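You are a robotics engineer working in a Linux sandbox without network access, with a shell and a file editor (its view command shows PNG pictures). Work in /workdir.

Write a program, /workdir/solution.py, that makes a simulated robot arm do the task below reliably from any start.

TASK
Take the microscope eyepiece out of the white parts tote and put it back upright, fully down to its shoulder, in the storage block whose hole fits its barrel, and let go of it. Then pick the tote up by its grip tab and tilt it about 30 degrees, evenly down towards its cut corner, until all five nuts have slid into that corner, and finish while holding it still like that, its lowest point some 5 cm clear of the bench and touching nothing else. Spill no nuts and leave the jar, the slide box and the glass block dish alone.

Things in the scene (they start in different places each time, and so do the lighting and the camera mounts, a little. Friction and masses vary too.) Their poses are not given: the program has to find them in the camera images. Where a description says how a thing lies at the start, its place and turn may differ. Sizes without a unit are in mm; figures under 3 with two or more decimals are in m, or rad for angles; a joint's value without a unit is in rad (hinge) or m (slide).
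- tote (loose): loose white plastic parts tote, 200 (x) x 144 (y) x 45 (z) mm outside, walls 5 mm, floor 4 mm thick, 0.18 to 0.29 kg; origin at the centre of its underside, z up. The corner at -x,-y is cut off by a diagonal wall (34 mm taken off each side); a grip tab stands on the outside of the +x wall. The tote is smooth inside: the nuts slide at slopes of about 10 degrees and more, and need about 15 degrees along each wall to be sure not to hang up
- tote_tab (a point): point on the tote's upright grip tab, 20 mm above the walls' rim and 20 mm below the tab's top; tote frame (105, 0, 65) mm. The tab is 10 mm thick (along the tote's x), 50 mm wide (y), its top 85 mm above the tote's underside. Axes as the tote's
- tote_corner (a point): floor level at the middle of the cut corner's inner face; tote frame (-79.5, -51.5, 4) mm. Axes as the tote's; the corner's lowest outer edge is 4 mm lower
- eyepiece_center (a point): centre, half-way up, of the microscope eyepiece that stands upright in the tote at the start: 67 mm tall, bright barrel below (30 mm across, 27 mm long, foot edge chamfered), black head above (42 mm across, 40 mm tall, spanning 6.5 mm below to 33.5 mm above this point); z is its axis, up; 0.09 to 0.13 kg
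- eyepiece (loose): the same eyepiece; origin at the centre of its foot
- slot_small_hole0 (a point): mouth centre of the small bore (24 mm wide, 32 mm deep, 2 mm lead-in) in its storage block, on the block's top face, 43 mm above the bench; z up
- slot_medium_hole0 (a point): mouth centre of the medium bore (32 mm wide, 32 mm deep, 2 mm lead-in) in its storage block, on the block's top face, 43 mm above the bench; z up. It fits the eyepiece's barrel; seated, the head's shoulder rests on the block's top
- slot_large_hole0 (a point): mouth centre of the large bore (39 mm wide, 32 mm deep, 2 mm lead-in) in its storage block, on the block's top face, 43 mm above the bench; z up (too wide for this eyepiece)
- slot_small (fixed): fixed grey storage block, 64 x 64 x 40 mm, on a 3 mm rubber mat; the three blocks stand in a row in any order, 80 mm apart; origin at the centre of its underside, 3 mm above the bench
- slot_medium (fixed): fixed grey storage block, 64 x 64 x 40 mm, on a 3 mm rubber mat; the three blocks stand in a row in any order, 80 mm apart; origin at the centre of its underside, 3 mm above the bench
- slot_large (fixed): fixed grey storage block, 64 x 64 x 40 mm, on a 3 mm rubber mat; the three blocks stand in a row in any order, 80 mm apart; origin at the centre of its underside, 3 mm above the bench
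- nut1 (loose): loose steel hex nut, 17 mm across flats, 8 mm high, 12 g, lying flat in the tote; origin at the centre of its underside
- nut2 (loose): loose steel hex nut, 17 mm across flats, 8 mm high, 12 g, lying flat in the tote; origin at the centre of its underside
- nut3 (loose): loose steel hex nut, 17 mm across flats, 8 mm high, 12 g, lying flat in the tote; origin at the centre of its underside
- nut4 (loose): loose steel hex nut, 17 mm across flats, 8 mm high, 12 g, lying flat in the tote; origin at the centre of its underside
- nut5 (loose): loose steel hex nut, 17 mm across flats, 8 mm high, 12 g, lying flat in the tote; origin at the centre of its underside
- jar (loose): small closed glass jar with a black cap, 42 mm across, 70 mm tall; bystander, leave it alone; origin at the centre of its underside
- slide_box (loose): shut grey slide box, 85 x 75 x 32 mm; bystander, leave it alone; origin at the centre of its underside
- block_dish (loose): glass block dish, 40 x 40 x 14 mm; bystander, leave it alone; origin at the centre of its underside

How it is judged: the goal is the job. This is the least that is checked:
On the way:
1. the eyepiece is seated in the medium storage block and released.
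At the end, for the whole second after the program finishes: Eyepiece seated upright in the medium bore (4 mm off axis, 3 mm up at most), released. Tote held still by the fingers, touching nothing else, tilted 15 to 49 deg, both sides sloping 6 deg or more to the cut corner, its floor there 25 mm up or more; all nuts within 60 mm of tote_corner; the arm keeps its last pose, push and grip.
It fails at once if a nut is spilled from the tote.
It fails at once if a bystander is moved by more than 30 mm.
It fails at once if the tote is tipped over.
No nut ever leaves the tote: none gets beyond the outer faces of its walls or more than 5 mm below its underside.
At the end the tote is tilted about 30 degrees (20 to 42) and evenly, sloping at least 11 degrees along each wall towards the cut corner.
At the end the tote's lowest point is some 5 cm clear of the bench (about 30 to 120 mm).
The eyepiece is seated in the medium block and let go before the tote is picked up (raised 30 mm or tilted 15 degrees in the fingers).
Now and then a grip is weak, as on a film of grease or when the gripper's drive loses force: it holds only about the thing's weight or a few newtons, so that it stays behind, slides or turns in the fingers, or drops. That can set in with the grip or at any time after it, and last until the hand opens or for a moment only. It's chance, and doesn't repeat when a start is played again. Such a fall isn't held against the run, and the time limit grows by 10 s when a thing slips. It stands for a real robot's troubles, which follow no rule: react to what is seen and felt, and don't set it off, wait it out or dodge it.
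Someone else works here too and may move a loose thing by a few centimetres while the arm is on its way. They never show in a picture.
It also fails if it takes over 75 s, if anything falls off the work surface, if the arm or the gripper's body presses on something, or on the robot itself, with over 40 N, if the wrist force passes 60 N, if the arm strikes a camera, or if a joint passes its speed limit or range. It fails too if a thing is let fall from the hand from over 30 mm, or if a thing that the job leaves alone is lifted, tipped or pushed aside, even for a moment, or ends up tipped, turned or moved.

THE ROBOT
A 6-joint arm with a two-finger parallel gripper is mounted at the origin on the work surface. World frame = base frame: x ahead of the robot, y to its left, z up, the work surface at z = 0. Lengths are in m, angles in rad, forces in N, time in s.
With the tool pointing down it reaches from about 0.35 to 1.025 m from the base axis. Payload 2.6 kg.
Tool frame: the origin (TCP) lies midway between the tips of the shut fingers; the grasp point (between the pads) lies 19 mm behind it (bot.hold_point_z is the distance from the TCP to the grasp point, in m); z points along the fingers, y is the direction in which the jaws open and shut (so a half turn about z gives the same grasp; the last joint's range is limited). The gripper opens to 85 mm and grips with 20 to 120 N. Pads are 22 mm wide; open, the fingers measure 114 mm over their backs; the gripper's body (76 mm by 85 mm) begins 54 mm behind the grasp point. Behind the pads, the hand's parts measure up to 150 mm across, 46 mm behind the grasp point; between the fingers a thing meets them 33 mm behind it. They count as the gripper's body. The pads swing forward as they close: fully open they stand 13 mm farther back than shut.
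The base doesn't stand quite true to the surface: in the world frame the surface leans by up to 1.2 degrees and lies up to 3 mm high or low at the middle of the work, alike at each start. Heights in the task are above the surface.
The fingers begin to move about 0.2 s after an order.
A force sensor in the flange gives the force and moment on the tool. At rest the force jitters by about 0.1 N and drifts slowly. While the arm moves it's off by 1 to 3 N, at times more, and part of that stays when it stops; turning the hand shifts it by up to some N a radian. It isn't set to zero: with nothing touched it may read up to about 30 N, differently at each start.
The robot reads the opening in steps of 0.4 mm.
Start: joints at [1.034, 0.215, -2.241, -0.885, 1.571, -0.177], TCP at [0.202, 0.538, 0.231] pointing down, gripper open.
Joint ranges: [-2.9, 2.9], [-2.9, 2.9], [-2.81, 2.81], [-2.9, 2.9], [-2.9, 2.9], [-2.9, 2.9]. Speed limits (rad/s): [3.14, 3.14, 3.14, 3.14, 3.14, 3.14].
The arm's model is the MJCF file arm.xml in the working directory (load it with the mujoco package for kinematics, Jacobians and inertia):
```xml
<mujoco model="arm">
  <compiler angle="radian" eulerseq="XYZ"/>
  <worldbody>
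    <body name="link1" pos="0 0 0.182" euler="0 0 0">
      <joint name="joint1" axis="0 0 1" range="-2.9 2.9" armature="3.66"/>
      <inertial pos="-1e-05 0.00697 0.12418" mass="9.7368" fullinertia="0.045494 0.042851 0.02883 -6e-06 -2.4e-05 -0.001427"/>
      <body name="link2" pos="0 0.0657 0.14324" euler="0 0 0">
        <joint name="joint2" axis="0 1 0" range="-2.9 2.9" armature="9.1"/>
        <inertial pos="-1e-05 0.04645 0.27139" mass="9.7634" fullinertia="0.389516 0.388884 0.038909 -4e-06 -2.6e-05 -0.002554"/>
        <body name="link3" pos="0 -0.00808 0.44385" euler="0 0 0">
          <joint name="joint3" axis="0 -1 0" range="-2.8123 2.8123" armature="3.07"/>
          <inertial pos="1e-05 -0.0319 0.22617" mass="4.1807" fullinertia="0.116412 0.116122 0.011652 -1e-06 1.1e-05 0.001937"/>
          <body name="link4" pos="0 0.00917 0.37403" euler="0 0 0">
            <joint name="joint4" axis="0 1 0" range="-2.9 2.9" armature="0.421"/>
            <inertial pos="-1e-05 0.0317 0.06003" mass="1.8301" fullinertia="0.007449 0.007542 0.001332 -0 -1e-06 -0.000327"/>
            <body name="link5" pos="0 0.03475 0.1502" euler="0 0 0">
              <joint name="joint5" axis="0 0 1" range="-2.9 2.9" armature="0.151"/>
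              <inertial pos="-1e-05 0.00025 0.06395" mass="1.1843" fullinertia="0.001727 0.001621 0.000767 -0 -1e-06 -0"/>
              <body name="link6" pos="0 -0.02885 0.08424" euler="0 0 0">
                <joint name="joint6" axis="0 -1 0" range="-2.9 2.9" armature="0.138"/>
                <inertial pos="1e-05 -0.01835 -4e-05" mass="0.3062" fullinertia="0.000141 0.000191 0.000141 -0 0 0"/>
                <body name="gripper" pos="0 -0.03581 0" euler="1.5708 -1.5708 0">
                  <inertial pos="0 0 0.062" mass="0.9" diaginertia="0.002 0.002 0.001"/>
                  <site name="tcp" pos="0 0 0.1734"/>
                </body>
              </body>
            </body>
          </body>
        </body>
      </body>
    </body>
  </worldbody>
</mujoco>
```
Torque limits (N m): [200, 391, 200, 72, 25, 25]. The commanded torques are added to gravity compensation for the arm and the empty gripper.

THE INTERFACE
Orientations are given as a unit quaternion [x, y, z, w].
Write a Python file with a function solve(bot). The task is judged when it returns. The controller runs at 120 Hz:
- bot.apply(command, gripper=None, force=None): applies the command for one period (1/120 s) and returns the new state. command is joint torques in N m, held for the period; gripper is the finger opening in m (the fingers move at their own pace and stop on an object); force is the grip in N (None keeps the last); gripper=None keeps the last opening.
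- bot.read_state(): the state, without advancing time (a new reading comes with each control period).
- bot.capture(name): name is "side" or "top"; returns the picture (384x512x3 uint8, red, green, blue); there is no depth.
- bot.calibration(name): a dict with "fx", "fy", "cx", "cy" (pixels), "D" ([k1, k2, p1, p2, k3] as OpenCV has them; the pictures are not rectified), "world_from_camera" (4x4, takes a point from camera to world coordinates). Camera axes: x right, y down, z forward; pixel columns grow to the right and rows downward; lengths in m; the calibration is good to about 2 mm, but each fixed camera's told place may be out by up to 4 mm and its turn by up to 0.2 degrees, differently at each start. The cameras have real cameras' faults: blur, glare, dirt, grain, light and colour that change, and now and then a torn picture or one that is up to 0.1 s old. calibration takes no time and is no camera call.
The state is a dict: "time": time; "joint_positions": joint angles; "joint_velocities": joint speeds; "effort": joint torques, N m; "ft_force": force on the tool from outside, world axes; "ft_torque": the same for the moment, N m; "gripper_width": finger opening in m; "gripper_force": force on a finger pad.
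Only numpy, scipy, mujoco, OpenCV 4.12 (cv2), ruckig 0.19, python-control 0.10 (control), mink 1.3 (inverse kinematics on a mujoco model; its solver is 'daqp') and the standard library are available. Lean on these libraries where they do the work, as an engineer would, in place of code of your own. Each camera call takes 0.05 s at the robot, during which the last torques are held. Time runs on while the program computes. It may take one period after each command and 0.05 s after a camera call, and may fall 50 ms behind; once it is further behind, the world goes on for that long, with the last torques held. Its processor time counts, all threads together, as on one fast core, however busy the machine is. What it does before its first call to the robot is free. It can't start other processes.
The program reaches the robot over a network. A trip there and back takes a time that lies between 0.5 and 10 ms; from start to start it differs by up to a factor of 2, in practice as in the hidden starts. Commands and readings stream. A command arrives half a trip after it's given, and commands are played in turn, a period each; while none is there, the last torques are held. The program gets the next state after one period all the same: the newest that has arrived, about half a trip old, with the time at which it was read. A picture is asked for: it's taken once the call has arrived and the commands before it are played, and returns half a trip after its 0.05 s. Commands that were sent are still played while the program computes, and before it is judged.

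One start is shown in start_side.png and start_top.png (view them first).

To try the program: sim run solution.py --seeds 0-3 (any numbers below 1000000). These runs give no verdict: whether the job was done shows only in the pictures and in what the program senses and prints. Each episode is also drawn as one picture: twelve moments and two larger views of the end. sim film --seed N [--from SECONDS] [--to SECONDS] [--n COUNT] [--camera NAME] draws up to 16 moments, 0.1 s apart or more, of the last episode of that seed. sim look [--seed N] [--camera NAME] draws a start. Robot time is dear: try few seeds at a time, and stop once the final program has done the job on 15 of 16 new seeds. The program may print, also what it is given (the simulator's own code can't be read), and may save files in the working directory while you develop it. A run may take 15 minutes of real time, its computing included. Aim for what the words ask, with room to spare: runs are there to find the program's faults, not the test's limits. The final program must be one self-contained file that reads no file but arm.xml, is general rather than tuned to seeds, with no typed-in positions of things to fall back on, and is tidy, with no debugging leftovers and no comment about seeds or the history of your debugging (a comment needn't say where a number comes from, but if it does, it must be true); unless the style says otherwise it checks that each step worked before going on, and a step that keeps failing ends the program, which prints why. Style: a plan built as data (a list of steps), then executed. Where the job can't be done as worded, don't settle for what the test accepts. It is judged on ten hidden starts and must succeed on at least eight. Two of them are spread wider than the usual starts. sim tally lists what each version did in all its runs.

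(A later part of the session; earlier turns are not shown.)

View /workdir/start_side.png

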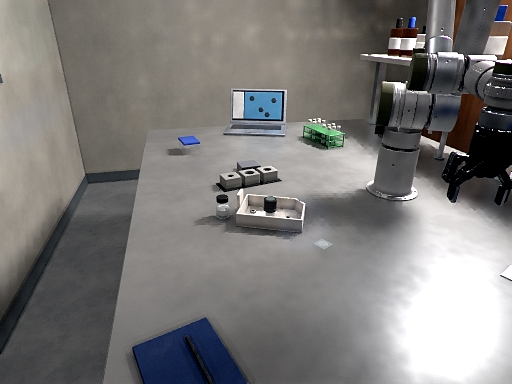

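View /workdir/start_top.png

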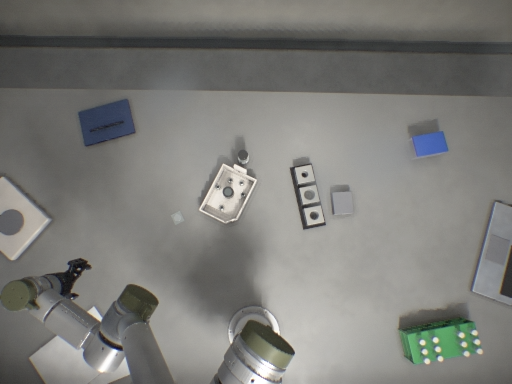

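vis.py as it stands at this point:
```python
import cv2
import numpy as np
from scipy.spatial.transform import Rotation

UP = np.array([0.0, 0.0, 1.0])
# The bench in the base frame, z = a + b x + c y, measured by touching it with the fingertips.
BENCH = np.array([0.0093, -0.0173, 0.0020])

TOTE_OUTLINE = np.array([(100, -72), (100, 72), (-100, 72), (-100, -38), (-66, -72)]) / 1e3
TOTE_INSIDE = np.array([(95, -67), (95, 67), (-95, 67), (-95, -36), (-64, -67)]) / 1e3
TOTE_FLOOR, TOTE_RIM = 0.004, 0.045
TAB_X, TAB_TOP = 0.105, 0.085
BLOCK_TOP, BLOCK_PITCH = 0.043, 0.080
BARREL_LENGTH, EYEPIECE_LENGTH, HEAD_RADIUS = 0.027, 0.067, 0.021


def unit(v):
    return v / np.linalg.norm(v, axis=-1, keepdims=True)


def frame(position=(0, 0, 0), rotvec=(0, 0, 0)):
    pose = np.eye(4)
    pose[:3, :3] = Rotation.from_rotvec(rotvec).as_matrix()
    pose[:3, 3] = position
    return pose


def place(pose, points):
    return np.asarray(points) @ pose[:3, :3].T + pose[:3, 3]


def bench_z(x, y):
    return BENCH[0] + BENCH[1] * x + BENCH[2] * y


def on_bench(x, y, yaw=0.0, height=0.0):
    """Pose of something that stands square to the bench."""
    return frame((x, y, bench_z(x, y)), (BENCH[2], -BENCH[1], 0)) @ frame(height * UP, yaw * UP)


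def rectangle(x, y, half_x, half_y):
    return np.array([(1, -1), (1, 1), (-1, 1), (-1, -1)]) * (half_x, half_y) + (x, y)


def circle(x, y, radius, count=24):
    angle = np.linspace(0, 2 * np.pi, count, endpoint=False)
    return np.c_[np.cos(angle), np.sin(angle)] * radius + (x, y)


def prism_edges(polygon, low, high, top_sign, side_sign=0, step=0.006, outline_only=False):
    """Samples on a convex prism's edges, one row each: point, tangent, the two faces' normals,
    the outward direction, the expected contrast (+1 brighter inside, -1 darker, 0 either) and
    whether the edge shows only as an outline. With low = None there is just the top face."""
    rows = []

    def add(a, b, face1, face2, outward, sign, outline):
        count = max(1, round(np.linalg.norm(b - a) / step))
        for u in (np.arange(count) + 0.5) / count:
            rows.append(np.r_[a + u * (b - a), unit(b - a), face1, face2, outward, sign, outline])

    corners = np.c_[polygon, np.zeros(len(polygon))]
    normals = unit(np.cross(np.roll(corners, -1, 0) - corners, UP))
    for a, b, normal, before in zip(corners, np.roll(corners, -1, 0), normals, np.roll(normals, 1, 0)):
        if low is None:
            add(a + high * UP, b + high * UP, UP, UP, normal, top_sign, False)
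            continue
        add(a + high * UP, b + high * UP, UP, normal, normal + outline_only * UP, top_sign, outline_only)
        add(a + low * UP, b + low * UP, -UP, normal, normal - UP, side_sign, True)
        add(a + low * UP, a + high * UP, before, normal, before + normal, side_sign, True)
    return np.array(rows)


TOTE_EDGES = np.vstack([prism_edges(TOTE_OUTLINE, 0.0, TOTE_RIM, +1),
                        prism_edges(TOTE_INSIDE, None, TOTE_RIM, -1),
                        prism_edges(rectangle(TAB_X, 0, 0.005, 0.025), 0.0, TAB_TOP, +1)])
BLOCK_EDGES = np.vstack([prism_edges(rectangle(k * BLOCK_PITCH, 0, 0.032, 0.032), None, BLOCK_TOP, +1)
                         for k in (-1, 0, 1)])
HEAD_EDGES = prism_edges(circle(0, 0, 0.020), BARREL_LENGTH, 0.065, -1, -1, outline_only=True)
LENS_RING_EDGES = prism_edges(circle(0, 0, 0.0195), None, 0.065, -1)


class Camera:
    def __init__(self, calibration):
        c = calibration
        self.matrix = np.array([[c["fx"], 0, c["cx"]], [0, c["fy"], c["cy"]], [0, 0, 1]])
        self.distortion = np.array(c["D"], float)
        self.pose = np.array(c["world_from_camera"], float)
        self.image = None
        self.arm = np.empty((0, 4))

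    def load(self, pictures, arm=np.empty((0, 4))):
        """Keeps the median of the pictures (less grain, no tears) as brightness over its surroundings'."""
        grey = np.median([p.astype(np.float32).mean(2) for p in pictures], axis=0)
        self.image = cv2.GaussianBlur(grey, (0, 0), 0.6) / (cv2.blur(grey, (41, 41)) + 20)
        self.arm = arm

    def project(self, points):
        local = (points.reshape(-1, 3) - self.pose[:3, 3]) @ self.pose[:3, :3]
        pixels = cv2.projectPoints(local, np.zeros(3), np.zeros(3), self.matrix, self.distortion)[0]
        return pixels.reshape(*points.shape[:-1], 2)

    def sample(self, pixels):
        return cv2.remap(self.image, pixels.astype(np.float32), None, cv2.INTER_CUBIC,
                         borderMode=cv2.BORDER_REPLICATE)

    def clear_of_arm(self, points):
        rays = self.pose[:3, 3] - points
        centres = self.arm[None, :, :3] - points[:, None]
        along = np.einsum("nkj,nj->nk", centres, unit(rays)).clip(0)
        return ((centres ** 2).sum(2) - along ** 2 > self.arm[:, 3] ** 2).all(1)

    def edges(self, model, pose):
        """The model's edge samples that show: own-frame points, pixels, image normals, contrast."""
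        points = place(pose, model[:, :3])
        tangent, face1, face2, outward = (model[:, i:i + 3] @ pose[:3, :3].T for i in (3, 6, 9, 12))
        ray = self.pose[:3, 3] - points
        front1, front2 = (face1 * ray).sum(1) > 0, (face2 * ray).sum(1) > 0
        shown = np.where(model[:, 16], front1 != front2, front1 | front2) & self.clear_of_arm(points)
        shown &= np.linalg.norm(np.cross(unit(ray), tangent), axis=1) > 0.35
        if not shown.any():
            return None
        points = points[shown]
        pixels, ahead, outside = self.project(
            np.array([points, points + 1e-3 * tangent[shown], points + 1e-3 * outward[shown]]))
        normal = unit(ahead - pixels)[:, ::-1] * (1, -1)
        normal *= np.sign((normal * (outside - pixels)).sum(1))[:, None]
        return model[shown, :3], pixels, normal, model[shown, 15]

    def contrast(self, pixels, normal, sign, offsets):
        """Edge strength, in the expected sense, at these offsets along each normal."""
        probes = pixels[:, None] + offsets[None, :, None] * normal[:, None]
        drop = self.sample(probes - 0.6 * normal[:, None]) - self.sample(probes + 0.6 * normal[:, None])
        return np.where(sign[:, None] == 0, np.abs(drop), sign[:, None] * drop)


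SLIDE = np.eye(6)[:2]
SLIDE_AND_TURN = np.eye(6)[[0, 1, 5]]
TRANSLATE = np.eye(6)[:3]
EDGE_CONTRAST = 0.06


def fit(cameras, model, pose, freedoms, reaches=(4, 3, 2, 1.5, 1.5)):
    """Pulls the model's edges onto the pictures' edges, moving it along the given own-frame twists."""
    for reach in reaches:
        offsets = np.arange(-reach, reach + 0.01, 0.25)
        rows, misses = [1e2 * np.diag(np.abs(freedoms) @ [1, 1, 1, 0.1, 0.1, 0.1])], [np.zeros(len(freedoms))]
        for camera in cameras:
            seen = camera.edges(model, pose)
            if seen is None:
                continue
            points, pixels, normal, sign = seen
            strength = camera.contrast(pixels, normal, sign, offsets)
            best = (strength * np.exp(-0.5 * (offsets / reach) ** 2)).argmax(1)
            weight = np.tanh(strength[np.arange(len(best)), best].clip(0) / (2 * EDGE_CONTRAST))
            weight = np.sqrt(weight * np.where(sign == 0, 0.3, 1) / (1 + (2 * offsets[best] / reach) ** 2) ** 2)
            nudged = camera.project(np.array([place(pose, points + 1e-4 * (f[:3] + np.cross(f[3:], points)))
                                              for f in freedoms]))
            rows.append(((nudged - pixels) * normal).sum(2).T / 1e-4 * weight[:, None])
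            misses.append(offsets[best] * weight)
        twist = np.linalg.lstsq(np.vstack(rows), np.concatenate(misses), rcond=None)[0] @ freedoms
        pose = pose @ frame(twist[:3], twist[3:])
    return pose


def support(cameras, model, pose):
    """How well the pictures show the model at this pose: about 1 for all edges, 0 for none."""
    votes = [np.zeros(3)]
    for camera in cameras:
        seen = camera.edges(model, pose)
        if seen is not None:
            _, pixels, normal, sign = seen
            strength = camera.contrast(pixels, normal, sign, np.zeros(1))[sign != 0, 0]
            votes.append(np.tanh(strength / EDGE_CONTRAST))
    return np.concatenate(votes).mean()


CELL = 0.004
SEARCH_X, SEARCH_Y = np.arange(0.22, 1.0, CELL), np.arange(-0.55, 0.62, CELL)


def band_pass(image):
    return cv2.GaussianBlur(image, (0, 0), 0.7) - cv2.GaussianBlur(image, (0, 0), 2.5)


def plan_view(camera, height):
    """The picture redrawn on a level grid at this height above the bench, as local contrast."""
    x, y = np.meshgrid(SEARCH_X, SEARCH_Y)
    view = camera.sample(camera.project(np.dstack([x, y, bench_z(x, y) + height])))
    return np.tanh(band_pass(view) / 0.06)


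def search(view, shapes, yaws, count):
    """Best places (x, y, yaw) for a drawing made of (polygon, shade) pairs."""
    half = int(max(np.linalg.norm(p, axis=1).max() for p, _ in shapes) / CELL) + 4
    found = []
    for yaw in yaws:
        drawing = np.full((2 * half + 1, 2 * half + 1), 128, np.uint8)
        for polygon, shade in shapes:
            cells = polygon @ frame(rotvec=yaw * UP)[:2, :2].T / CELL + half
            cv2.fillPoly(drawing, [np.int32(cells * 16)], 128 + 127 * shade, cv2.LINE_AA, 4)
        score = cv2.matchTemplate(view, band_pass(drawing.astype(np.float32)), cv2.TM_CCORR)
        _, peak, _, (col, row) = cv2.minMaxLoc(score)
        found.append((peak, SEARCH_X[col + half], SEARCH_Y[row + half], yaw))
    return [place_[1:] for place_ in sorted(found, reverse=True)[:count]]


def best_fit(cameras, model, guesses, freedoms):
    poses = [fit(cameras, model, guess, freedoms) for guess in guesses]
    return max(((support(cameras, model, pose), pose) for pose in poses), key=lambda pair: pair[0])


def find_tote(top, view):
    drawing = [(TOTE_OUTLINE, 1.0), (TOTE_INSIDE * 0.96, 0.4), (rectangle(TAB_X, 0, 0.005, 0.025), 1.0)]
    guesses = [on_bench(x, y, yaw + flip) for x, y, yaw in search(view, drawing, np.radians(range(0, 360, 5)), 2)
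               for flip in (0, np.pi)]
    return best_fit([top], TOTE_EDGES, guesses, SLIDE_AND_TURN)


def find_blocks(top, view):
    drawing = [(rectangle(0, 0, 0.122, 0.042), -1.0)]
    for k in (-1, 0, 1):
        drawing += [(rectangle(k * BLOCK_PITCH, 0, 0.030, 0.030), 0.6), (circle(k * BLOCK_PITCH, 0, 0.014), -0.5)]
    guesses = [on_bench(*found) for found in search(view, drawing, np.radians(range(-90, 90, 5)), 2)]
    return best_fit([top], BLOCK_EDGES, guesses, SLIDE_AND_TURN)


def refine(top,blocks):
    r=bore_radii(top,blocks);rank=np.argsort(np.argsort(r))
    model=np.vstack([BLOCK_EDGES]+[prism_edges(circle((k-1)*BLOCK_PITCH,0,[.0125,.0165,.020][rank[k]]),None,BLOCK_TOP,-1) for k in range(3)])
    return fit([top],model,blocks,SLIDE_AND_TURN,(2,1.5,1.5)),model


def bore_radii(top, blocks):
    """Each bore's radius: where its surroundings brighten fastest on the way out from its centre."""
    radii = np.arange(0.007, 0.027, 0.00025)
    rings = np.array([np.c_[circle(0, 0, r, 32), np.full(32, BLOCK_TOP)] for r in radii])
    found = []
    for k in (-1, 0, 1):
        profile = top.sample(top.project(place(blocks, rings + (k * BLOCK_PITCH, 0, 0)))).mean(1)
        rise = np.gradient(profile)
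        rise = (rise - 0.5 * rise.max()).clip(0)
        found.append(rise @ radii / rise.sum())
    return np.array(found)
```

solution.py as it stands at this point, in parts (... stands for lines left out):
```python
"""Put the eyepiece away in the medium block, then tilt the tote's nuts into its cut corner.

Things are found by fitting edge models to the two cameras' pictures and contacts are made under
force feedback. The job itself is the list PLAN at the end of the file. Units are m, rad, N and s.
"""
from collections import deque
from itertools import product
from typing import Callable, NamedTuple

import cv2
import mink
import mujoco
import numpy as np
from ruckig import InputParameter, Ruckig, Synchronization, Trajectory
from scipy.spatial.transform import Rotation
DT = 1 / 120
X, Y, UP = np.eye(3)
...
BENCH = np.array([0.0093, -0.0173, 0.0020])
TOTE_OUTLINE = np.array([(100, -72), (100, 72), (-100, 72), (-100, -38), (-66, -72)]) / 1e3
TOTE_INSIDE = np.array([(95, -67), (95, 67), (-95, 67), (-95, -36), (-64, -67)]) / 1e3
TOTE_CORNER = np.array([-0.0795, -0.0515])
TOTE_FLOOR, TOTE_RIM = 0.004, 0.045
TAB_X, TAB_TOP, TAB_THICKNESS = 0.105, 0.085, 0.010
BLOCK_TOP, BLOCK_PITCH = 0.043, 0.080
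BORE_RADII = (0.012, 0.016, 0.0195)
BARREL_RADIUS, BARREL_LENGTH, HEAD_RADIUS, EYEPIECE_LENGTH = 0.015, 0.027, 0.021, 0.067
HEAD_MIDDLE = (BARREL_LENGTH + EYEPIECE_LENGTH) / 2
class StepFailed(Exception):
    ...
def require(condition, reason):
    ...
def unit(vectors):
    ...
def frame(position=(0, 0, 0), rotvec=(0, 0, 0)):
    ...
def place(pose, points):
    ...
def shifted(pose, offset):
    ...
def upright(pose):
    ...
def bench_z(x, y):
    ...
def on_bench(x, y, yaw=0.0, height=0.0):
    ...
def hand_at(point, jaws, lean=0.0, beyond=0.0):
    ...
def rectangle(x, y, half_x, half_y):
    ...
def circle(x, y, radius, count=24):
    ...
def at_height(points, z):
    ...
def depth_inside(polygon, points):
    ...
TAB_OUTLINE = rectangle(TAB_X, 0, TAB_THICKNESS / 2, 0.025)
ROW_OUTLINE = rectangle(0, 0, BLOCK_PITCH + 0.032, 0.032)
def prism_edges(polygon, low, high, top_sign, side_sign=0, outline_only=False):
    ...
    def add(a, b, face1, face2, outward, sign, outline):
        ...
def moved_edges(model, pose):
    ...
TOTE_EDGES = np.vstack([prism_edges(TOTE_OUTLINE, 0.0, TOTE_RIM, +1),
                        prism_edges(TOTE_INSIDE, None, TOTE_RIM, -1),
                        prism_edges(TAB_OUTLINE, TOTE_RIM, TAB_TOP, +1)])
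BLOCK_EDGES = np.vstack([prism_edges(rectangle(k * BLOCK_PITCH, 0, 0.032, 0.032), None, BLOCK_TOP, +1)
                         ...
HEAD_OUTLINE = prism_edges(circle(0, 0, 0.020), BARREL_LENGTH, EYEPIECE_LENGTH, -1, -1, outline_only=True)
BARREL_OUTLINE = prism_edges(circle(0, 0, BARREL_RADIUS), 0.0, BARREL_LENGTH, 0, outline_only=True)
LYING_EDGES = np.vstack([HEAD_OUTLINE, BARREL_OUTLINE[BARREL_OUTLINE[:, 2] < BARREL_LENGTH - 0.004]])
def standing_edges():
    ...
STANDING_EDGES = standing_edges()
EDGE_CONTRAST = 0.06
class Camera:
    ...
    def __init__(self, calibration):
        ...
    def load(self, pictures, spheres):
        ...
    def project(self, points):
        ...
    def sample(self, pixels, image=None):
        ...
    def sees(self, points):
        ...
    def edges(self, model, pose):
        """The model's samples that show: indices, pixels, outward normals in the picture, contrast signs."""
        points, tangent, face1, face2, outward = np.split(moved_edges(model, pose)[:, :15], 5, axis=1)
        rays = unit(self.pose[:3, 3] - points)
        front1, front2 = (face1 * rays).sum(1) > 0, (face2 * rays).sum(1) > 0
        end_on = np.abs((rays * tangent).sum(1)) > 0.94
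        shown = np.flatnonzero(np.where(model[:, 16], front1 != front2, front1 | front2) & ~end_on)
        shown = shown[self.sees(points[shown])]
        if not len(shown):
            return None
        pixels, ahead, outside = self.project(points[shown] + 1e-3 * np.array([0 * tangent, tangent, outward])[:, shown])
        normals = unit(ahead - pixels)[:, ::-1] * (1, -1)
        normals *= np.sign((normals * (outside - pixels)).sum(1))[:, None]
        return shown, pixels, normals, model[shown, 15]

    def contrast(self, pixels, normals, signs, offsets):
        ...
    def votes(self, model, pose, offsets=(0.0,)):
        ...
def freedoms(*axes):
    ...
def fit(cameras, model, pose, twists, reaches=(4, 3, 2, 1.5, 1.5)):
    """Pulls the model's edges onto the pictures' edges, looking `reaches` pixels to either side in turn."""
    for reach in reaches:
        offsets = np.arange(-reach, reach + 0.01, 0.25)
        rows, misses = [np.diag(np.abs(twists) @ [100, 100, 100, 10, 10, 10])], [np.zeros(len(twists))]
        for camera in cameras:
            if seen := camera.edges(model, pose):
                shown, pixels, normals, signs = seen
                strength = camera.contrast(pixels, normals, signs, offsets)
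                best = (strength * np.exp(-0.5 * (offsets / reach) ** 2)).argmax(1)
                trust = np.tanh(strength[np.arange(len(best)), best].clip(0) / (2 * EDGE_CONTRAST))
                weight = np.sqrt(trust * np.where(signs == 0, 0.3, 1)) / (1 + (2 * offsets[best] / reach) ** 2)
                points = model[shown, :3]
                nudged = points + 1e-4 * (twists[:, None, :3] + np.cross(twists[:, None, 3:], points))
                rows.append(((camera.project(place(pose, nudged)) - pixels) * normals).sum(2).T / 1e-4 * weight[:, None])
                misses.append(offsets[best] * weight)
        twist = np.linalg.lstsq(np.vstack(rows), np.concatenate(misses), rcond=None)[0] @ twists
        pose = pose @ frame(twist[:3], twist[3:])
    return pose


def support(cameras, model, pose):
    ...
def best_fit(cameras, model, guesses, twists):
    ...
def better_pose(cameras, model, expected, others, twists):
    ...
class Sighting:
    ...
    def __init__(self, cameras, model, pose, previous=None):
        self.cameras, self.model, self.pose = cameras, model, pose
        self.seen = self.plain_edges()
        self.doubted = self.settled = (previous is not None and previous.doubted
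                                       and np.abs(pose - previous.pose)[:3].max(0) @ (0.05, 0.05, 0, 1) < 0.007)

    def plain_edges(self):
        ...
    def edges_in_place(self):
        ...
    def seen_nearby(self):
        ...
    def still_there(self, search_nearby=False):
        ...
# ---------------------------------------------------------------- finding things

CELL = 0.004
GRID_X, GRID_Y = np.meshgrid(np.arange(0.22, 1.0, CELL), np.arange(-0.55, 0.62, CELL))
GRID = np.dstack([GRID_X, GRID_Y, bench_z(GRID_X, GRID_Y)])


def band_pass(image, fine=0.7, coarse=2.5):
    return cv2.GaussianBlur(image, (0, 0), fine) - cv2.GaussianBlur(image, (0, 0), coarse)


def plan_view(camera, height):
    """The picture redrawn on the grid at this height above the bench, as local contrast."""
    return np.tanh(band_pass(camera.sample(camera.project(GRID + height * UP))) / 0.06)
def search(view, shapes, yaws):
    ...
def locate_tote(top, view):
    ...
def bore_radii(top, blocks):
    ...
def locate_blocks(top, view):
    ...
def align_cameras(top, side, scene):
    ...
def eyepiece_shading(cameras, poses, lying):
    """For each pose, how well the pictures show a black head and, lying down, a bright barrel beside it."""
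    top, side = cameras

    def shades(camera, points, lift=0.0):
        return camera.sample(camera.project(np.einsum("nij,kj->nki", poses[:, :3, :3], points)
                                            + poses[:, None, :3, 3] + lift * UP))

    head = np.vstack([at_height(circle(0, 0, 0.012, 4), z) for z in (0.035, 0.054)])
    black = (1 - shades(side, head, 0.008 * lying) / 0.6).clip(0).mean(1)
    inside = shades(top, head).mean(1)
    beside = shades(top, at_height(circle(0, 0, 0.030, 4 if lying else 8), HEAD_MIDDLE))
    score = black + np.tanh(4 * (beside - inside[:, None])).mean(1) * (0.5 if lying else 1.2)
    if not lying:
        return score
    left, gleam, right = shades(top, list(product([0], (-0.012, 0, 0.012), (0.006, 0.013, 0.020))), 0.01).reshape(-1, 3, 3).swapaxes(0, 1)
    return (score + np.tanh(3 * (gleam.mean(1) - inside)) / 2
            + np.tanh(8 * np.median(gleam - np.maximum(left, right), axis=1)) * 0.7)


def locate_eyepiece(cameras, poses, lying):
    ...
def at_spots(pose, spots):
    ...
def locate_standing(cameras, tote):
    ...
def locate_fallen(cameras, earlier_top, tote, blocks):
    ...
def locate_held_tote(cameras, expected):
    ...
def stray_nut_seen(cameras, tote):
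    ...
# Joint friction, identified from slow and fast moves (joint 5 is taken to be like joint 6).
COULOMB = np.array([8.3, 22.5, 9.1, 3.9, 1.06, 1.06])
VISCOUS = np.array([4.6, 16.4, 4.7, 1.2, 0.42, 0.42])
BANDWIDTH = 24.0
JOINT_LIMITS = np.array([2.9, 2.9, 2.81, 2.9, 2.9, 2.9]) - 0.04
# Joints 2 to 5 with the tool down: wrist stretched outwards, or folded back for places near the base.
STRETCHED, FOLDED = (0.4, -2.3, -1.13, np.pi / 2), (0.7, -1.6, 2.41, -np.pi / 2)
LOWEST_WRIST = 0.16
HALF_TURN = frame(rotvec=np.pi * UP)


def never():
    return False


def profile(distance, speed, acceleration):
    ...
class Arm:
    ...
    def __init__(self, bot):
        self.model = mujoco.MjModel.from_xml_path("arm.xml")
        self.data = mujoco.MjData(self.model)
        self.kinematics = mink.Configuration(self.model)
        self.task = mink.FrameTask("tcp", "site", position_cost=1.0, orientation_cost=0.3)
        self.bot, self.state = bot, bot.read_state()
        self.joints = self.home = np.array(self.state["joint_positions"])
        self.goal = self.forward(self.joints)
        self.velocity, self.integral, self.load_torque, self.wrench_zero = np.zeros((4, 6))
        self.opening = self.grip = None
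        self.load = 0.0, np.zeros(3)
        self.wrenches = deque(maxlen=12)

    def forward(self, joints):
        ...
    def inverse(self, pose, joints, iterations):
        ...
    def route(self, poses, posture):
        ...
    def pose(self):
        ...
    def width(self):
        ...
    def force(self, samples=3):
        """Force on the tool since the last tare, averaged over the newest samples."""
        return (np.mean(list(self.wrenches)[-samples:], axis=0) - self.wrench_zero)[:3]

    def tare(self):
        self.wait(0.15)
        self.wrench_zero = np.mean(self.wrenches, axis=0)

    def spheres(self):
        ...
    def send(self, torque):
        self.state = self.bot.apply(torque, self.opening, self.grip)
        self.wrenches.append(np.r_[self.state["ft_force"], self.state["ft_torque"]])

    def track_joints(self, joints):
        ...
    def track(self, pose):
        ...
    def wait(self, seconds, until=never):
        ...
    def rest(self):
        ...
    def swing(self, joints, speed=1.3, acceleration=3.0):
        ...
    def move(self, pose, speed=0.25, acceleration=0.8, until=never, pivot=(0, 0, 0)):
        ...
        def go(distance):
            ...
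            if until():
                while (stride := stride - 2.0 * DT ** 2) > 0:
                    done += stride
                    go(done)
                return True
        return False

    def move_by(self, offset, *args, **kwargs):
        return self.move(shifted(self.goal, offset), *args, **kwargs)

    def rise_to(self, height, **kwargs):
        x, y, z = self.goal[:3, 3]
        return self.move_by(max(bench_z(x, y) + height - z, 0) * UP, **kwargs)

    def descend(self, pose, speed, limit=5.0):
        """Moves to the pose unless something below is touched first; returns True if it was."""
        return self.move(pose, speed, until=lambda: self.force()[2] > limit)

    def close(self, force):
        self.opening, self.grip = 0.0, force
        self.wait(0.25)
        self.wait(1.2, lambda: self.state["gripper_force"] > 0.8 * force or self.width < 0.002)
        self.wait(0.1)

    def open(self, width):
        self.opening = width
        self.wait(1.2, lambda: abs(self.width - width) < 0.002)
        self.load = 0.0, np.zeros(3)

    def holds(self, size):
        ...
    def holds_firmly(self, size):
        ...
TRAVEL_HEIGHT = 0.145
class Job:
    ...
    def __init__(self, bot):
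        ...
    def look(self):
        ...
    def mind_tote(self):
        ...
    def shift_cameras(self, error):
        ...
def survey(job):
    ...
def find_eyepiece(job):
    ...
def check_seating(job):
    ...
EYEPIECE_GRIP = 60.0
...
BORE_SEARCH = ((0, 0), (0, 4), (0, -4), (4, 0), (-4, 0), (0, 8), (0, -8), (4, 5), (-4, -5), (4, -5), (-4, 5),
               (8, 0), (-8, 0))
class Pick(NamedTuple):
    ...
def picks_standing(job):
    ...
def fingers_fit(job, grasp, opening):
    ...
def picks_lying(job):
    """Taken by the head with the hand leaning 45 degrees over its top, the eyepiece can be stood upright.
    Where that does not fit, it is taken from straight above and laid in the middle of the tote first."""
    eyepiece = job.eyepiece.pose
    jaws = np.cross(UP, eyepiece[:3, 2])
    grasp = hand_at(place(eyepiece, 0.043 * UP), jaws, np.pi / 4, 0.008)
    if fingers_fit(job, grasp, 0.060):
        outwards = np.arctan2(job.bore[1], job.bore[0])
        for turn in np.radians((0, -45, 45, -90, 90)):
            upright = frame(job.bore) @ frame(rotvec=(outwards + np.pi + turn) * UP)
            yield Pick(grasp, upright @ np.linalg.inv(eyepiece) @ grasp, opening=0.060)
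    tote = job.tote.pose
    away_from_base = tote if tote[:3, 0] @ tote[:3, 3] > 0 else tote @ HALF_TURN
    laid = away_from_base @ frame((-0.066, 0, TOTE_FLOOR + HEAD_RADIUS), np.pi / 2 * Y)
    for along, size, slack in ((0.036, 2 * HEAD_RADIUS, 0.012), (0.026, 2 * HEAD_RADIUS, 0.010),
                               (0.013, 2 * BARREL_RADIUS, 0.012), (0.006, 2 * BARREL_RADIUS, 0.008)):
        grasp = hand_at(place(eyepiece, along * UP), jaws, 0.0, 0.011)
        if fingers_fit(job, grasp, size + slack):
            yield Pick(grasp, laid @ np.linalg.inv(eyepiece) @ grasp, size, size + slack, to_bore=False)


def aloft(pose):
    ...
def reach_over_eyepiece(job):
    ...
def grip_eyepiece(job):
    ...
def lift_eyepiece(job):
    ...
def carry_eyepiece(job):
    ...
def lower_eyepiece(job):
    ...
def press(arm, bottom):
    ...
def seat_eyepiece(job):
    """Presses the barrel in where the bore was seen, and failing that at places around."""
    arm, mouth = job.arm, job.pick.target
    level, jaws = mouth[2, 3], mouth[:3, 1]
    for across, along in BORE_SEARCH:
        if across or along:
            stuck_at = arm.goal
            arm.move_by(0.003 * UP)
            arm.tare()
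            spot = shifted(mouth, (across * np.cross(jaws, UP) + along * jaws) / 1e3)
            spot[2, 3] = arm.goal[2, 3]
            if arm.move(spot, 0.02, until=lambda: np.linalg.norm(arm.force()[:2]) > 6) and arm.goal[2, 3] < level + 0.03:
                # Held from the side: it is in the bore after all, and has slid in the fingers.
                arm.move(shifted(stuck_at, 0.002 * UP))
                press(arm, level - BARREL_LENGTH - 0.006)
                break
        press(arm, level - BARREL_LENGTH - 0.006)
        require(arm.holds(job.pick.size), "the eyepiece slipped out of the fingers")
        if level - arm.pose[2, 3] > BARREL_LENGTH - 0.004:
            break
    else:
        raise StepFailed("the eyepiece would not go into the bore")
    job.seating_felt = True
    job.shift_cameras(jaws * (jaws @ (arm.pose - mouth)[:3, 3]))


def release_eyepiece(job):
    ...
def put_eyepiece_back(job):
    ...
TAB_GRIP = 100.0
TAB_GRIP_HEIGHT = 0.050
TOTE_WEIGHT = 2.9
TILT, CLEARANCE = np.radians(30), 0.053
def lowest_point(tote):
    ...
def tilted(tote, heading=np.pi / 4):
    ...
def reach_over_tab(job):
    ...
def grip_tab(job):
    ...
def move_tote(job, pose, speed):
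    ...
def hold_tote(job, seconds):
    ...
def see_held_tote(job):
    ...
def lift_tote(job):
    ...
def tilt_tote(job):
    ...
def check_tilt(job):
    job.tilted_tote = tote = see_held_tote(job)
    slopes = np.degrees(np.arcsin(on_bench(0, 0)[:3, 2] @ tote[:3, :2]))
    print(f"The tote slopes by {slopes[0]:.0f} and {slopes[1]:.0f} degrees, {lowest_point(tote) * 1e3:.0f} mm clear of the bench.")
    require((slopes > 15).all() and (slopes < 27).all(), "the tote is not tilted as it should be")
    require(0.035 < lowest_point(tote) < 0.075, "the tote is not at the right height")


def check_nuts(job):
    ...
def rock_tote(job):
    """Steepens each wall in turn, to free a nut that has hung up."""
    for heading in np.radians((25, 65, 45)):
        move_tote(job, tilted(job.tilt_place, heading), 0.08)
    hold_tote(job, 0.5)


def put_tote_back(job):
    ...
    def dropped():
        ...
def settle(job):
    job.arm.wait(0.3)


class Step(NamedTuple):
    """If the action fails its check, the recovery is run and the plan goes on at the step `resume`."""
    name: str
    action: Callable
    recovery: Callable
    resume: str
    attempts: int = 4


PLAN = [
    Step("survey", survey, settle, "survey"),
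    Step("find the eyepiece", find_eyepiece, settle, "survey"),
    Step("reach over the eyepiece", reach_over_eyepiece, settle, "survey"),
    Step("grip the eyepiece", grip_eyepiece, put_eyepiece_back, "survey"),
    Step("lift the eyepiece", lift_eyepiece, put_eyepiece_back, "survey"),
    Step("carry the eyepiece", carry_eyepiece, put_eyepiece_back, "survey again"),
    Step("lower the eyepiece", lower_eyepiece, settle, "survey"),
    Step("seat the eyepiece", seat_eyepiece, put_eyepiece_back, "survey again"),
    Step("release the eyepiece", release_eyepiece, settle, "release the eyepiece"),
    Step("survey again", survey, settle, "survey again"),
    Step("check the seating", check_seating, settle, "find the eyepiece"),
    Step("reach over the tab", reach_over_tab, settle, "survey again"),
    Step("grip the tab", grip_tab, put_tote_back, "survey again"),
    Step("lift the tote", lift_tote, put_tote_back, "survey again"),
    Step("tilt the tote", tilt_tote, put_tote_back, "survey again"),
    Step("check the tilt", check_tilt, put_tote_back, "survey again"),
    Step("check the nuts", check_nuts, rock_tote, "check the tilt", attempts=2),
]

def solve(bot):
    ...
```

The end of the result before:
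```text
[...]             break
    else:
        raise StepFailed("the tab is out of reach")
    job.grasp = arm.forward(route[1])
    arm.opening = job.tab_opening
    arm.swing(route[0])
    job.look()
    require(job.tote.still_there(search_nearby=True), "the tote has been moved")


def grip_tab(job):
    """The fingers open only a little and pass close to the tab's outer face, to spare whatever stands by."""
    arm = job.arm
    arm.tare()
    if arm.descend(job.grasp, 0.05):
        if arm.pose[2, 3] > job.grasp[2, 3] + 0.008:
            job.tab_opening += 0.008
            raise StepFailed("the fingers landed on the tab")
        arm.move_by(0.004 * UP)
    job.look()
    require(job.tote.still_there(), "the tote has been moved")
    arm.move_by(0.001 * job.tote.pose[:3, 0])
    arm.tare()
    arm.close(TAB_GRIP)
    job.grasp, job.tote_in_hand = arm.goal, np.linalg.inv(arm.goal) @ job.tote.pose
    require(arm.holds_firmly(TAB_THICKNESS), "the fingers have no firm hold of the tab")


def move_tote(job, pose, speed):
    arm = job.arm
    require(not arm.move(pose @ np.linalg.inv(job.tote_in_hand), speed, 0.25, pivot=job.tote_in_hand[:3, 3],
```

```bash
cd /workdir; python - <<'E'
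s=open('dev.py').read()
def rep(a,b):
    global s
    assert a in s,a
    s=s.replace(a,b)
rep('''        """Moves to the pose unless something below is touched first; returns True if it was."""
        return self.move(pose, speed, until=lambda: self.force()[2] > limit)
''','''        """Moves to the pose unless something below is touched first; returns True if it was.
        The sensor errs in motion, so a touch counts only if it is still felt after stopping."""
        for _ in range(3):
            if not self.move(pose, speed, until=lambda: self.force()[2] > limit):
                return False
            self.wait(0.08)
            if self.force(6)[2] > limit / 2:
                break
        return True
''')
rep(" > 6) and arm.goal[2, 3] < level + 0.03:"," > 6):")
rep('''        self.doubted = self.settled = (previous is not None and previous.doubted
                                       and np.abs(pose - previous.pose)[:3].max(0) @ (0.05, 0.05, 0, 1) < 0.007)
''','''        self.doubted = self.settled = False
        if previous is not None and previous.doubted:
            travel = place(pose, model[:, :3]) - place(previous.pose, model[:, :3])
            self.doubted = self.settled = np.abs(travel).max() < 0.006
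''')
rep('''            upright = frame(job.bore) @ frame(rotvec=(outwards + np.pi + turn) * UP)
            yield Pick(grasp, upright @''','''            stood_up = frame(job.bore, (outwards + np.pi + turn) * UP)
            yield Pick(grasp, stood_up @''')
rep('''def band_pass(image, fine=0.7, coarse=2.5):
    return cv2.GaussianBlur(image, (0, 0), fine) - cv2.GaussianBlur(image, (0, 0), coarse)''','''def band_pass(image):
    return cv2.GaussianBlur(image, (0, 0), 0.7) - cv2.GaussianBlur(image, (0, 0), 2.5)''')
rep("def rise_to(self, height, **kwargs):","def rise_to(self, height):")
rep("return self.move_by(max(bench_z(x, y) + height - z, 0) * UP, **kwargs)","self.move_by(max(bench_z(x, y) + height - z, 0) * UP)")
rep('''    def move_by(self, offset, *args, **kwargs):
        return self.move(shifted(self.goal, offset), *args, **kwargs)''','''    def move_by(self, offset):
        self.move(shifted(self.goal, offset))''')
rep("self.velocity, self.integral, self.load_torque, self.wrench_zero = np.zeros((4, 6))","self.velocity, self.integral, self.load_torque = np.zeros((3, 6))")
rep("        self.load = 0.0, np.zeros(3)\n        self.wrenches = deque(maxlen=12)","        self.load = NO_LOAD\n        self.forces, self.force_zero = deque(maxlen=12), np.zeros(3)")
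rep("        self.load = 0.0, np.zeros(3)\n","        self.load = NO_LOAD\n")
rep("(np.mean(list(self.wrenches)[-samples:], axis=0) - self.wrench_zero)[:3]","np.mean(list(self.forces)[-samples:], axis=0) - self.force_zero")
rep("self.wrench_zero = np.mean(self.wrenches, axis=0)","self.force_zero = np.mean(self.forces, axis=0)")
rep('self.wrenches.append(np.r_[self.state["ft_force"], self.state["ft_torque"]])','self.forces.append(np.array(self.state["ft_force"]))')
rep("LOWEST_WRIST = 0.16\n","LOWEST_WRIST = 0.16  # height of joint 4 at which its housing clears everything on the bench\nNO_LOAD = 0.0, (0, 0, 0)  # weight in the hand, and where it acts in the tool frame\n")
rep('''    left, gleam, right = shades(top, list(product([0], (-0.012, 0, 0.012), (0.006, 0.013, 0.020))), 0.01).reshape(-1, 3, 3).swapaxes(0, 1)
''','''    left, gleam, right = (shades(top, [(0, y, z) for z in (0.006, 0.013, 0.020)], 0.01) for y in (-0.012, 0, 0.012))
''')
rep('''                rows.append(((camera.project(place(pose, nudged)) - pixels) * normals).sum(2).T / 1e-4 * weight[:, None])
''','''                slopes = ((camera.project(place(pose, nudged)) - pixels) * normals).sum(2).T / 1e-4
                rows.append(slopes * weight[:, None])
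''')
rep('''        pixels, ahead, outside = self.project(points[shown] + 1e-3 * np.array([0 * tangent, tangent, outward])[:, shown])
''','''        probes = np.array([points, points + 1e-3 * tangent, points + 1e-3 * outward])
        pixels, ahead, outside = self.project(probes[:, shown])
''')
rep('''    print(f"The tote slopes by {slopes[0]:.0f} and {slopes[1]:.0f} degrees, {lowest_point(tote) * 1e3:.0f} mm clear of the bench.")
''','''    clearance = lowest_point(tote)
    print(f"The tote slopes by {slopes[0]:.0f} and {slopes[1]:.0f} degrees, {clearance * 1e3:.0f} mm above the bench.")
''')
rep("0.035 < lowest_point(tote) < 0.075","0.035 < clearance < 0.075")
rep('''    """Steepens each wall in turn, to free a nut that has hung up."""
    for heading in np.radians((25, 65, 45)):
        move_tote(job, tilted(job.tilt_place, heading), 0.08)
    hold_tote(job, 0.5)
''','''    """Steepens each wall in turn, to free a nut that has hung up. A slip is left to the check that follows."""
    with suppress(StepFailed):
        for heading in np.radians((25, 65, 45)):
            move_tote(job, tilted(job.tilt_place, heading), 0.08)
        hold_tote(job, 0.5)


def hold_still(job):
    hold_tote(job, 0.1)
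''')
rep("from itertools","from contextlib import suppress\nfrom itertools")
rep('''"check the tilt", attempts=2),
''','''"check the tilt", attempts=2),
    Step("hold still", hold_still, put_tote_back, "survey again"),
''')
open('dev.py','w').write(s)
E
grep -v '# DBG' dev.py > solution.py; awk 'length>120{print FNR": "length}' solution.py; python -c "import solution"; sim run solution.py --seeds 100-107 | grep -v "printed\|drawn"
```

```text
seed 100: ran (37.88 s, 2.38 s of it while the program computed)
  peaks (forces smoothed over 0.04 s; joint_speed as a share of its limit): {'wrist_N': 8.6, 'joint_speed': 0.42}
    5.4 s, 'lift the eyepiece' failed: the grip on the eyepiece gave way.
    The tote slopes by 21 and 21 degrees, 51 mm above the bench.
    Done: the eyepiece is seated and the tote is held tilted towards its cut corner.
seed 101: ran (38.47 s, 2.24 s of it while the program computed)
  peaks (forces smoothed over 0.04 s; joint_speed as a share of its limit): {'wrist_N': 6.93, 'joint_speed': 0.41}
    21.7 s, 'lift the tote' failed: the grip on the tab gave way.
    The tote slopes by 21 and 23 degrees, 53 mm above the bench.
    Done: the eyepiece is seated and the tote is held tilted towards its cut corner.
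seed 102: ran (29.09 s, 1.68 s of it while the program computed)
  peaks (forces smoothed over 0.04 s; joint_speed as a share of its limit): {'wrist_N': 9.77, 'joint_speed': 0.42}
    The tote slopes by 21 and 20 degrees, 52 mm above the bench.
    Done: the eyepiece is seated and the tote is held tilted towards its cut corner.
seed 103: ran (27.44 s, 1.44 s of it while the program computed)
  peaks (forces smoothed over 0.04 s; joint_speed as a share of its limit): {'wrist_N': 7.02, 'joint_speed': 0.42}
    The tote slopes by 21 and 17 degrees, 56 mm above the bench.
    Done: the eyepiece is seated and the tote is held tilted towards its cut corner.
seed 104: ran (27.39 s, 1.97 s of it while the program computed)
  peaks (forces smoothed over 0.04 s; joint_speed as a share of its limit): {'wrist_N': 9.42, 'joint_speed': 0.41}
    The tote slopes by 21 and 21 degrees, 51 mm above the bench.
    Done: the eyepiece is seated and the tote is held tilted towards its cut corner.
seed 105: ran (34.91 s, 1.98 s of it while the program computed)
  peaks (forces smoothed over 0.04 s; joint_speed as a share of its limit): {'wrist_N': 11.06, 'joint_speed': 0.42}
    The tote slopes by 21 and 20 degrees, 53 mm above the bench.
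    Done: the eyepiece is seated and the tote is held tilted towards its cut corner.
seed 106: ran (27.02 s, 1.49 s of it while the program computed)
  peaks (forces smoothed over 0.04 s; joint_speed as a share of its limit): {'wrist_N': 8.15, 'joint_speed': 0.42}
    The tote slopes by 21 and 21 degrees, 55 mm above the bench.
    Done: the eyepiece is seated and the tote is held tilted towards its cut corner.
seed 107: ran (29.89 s, 1.79 s of it while the program computed)
  peaks (forces smoothed over 0.04 s; joint_speed as a share of its limit): {'wrist_N': 8.09, 'joint_speed': 0.42}
    The tote slopes by 21 and 20 degrees, 53 mm above the bench.
    Done: the eyepiece is seated and the tote is held tilted towards its cut corner.
8 run
```

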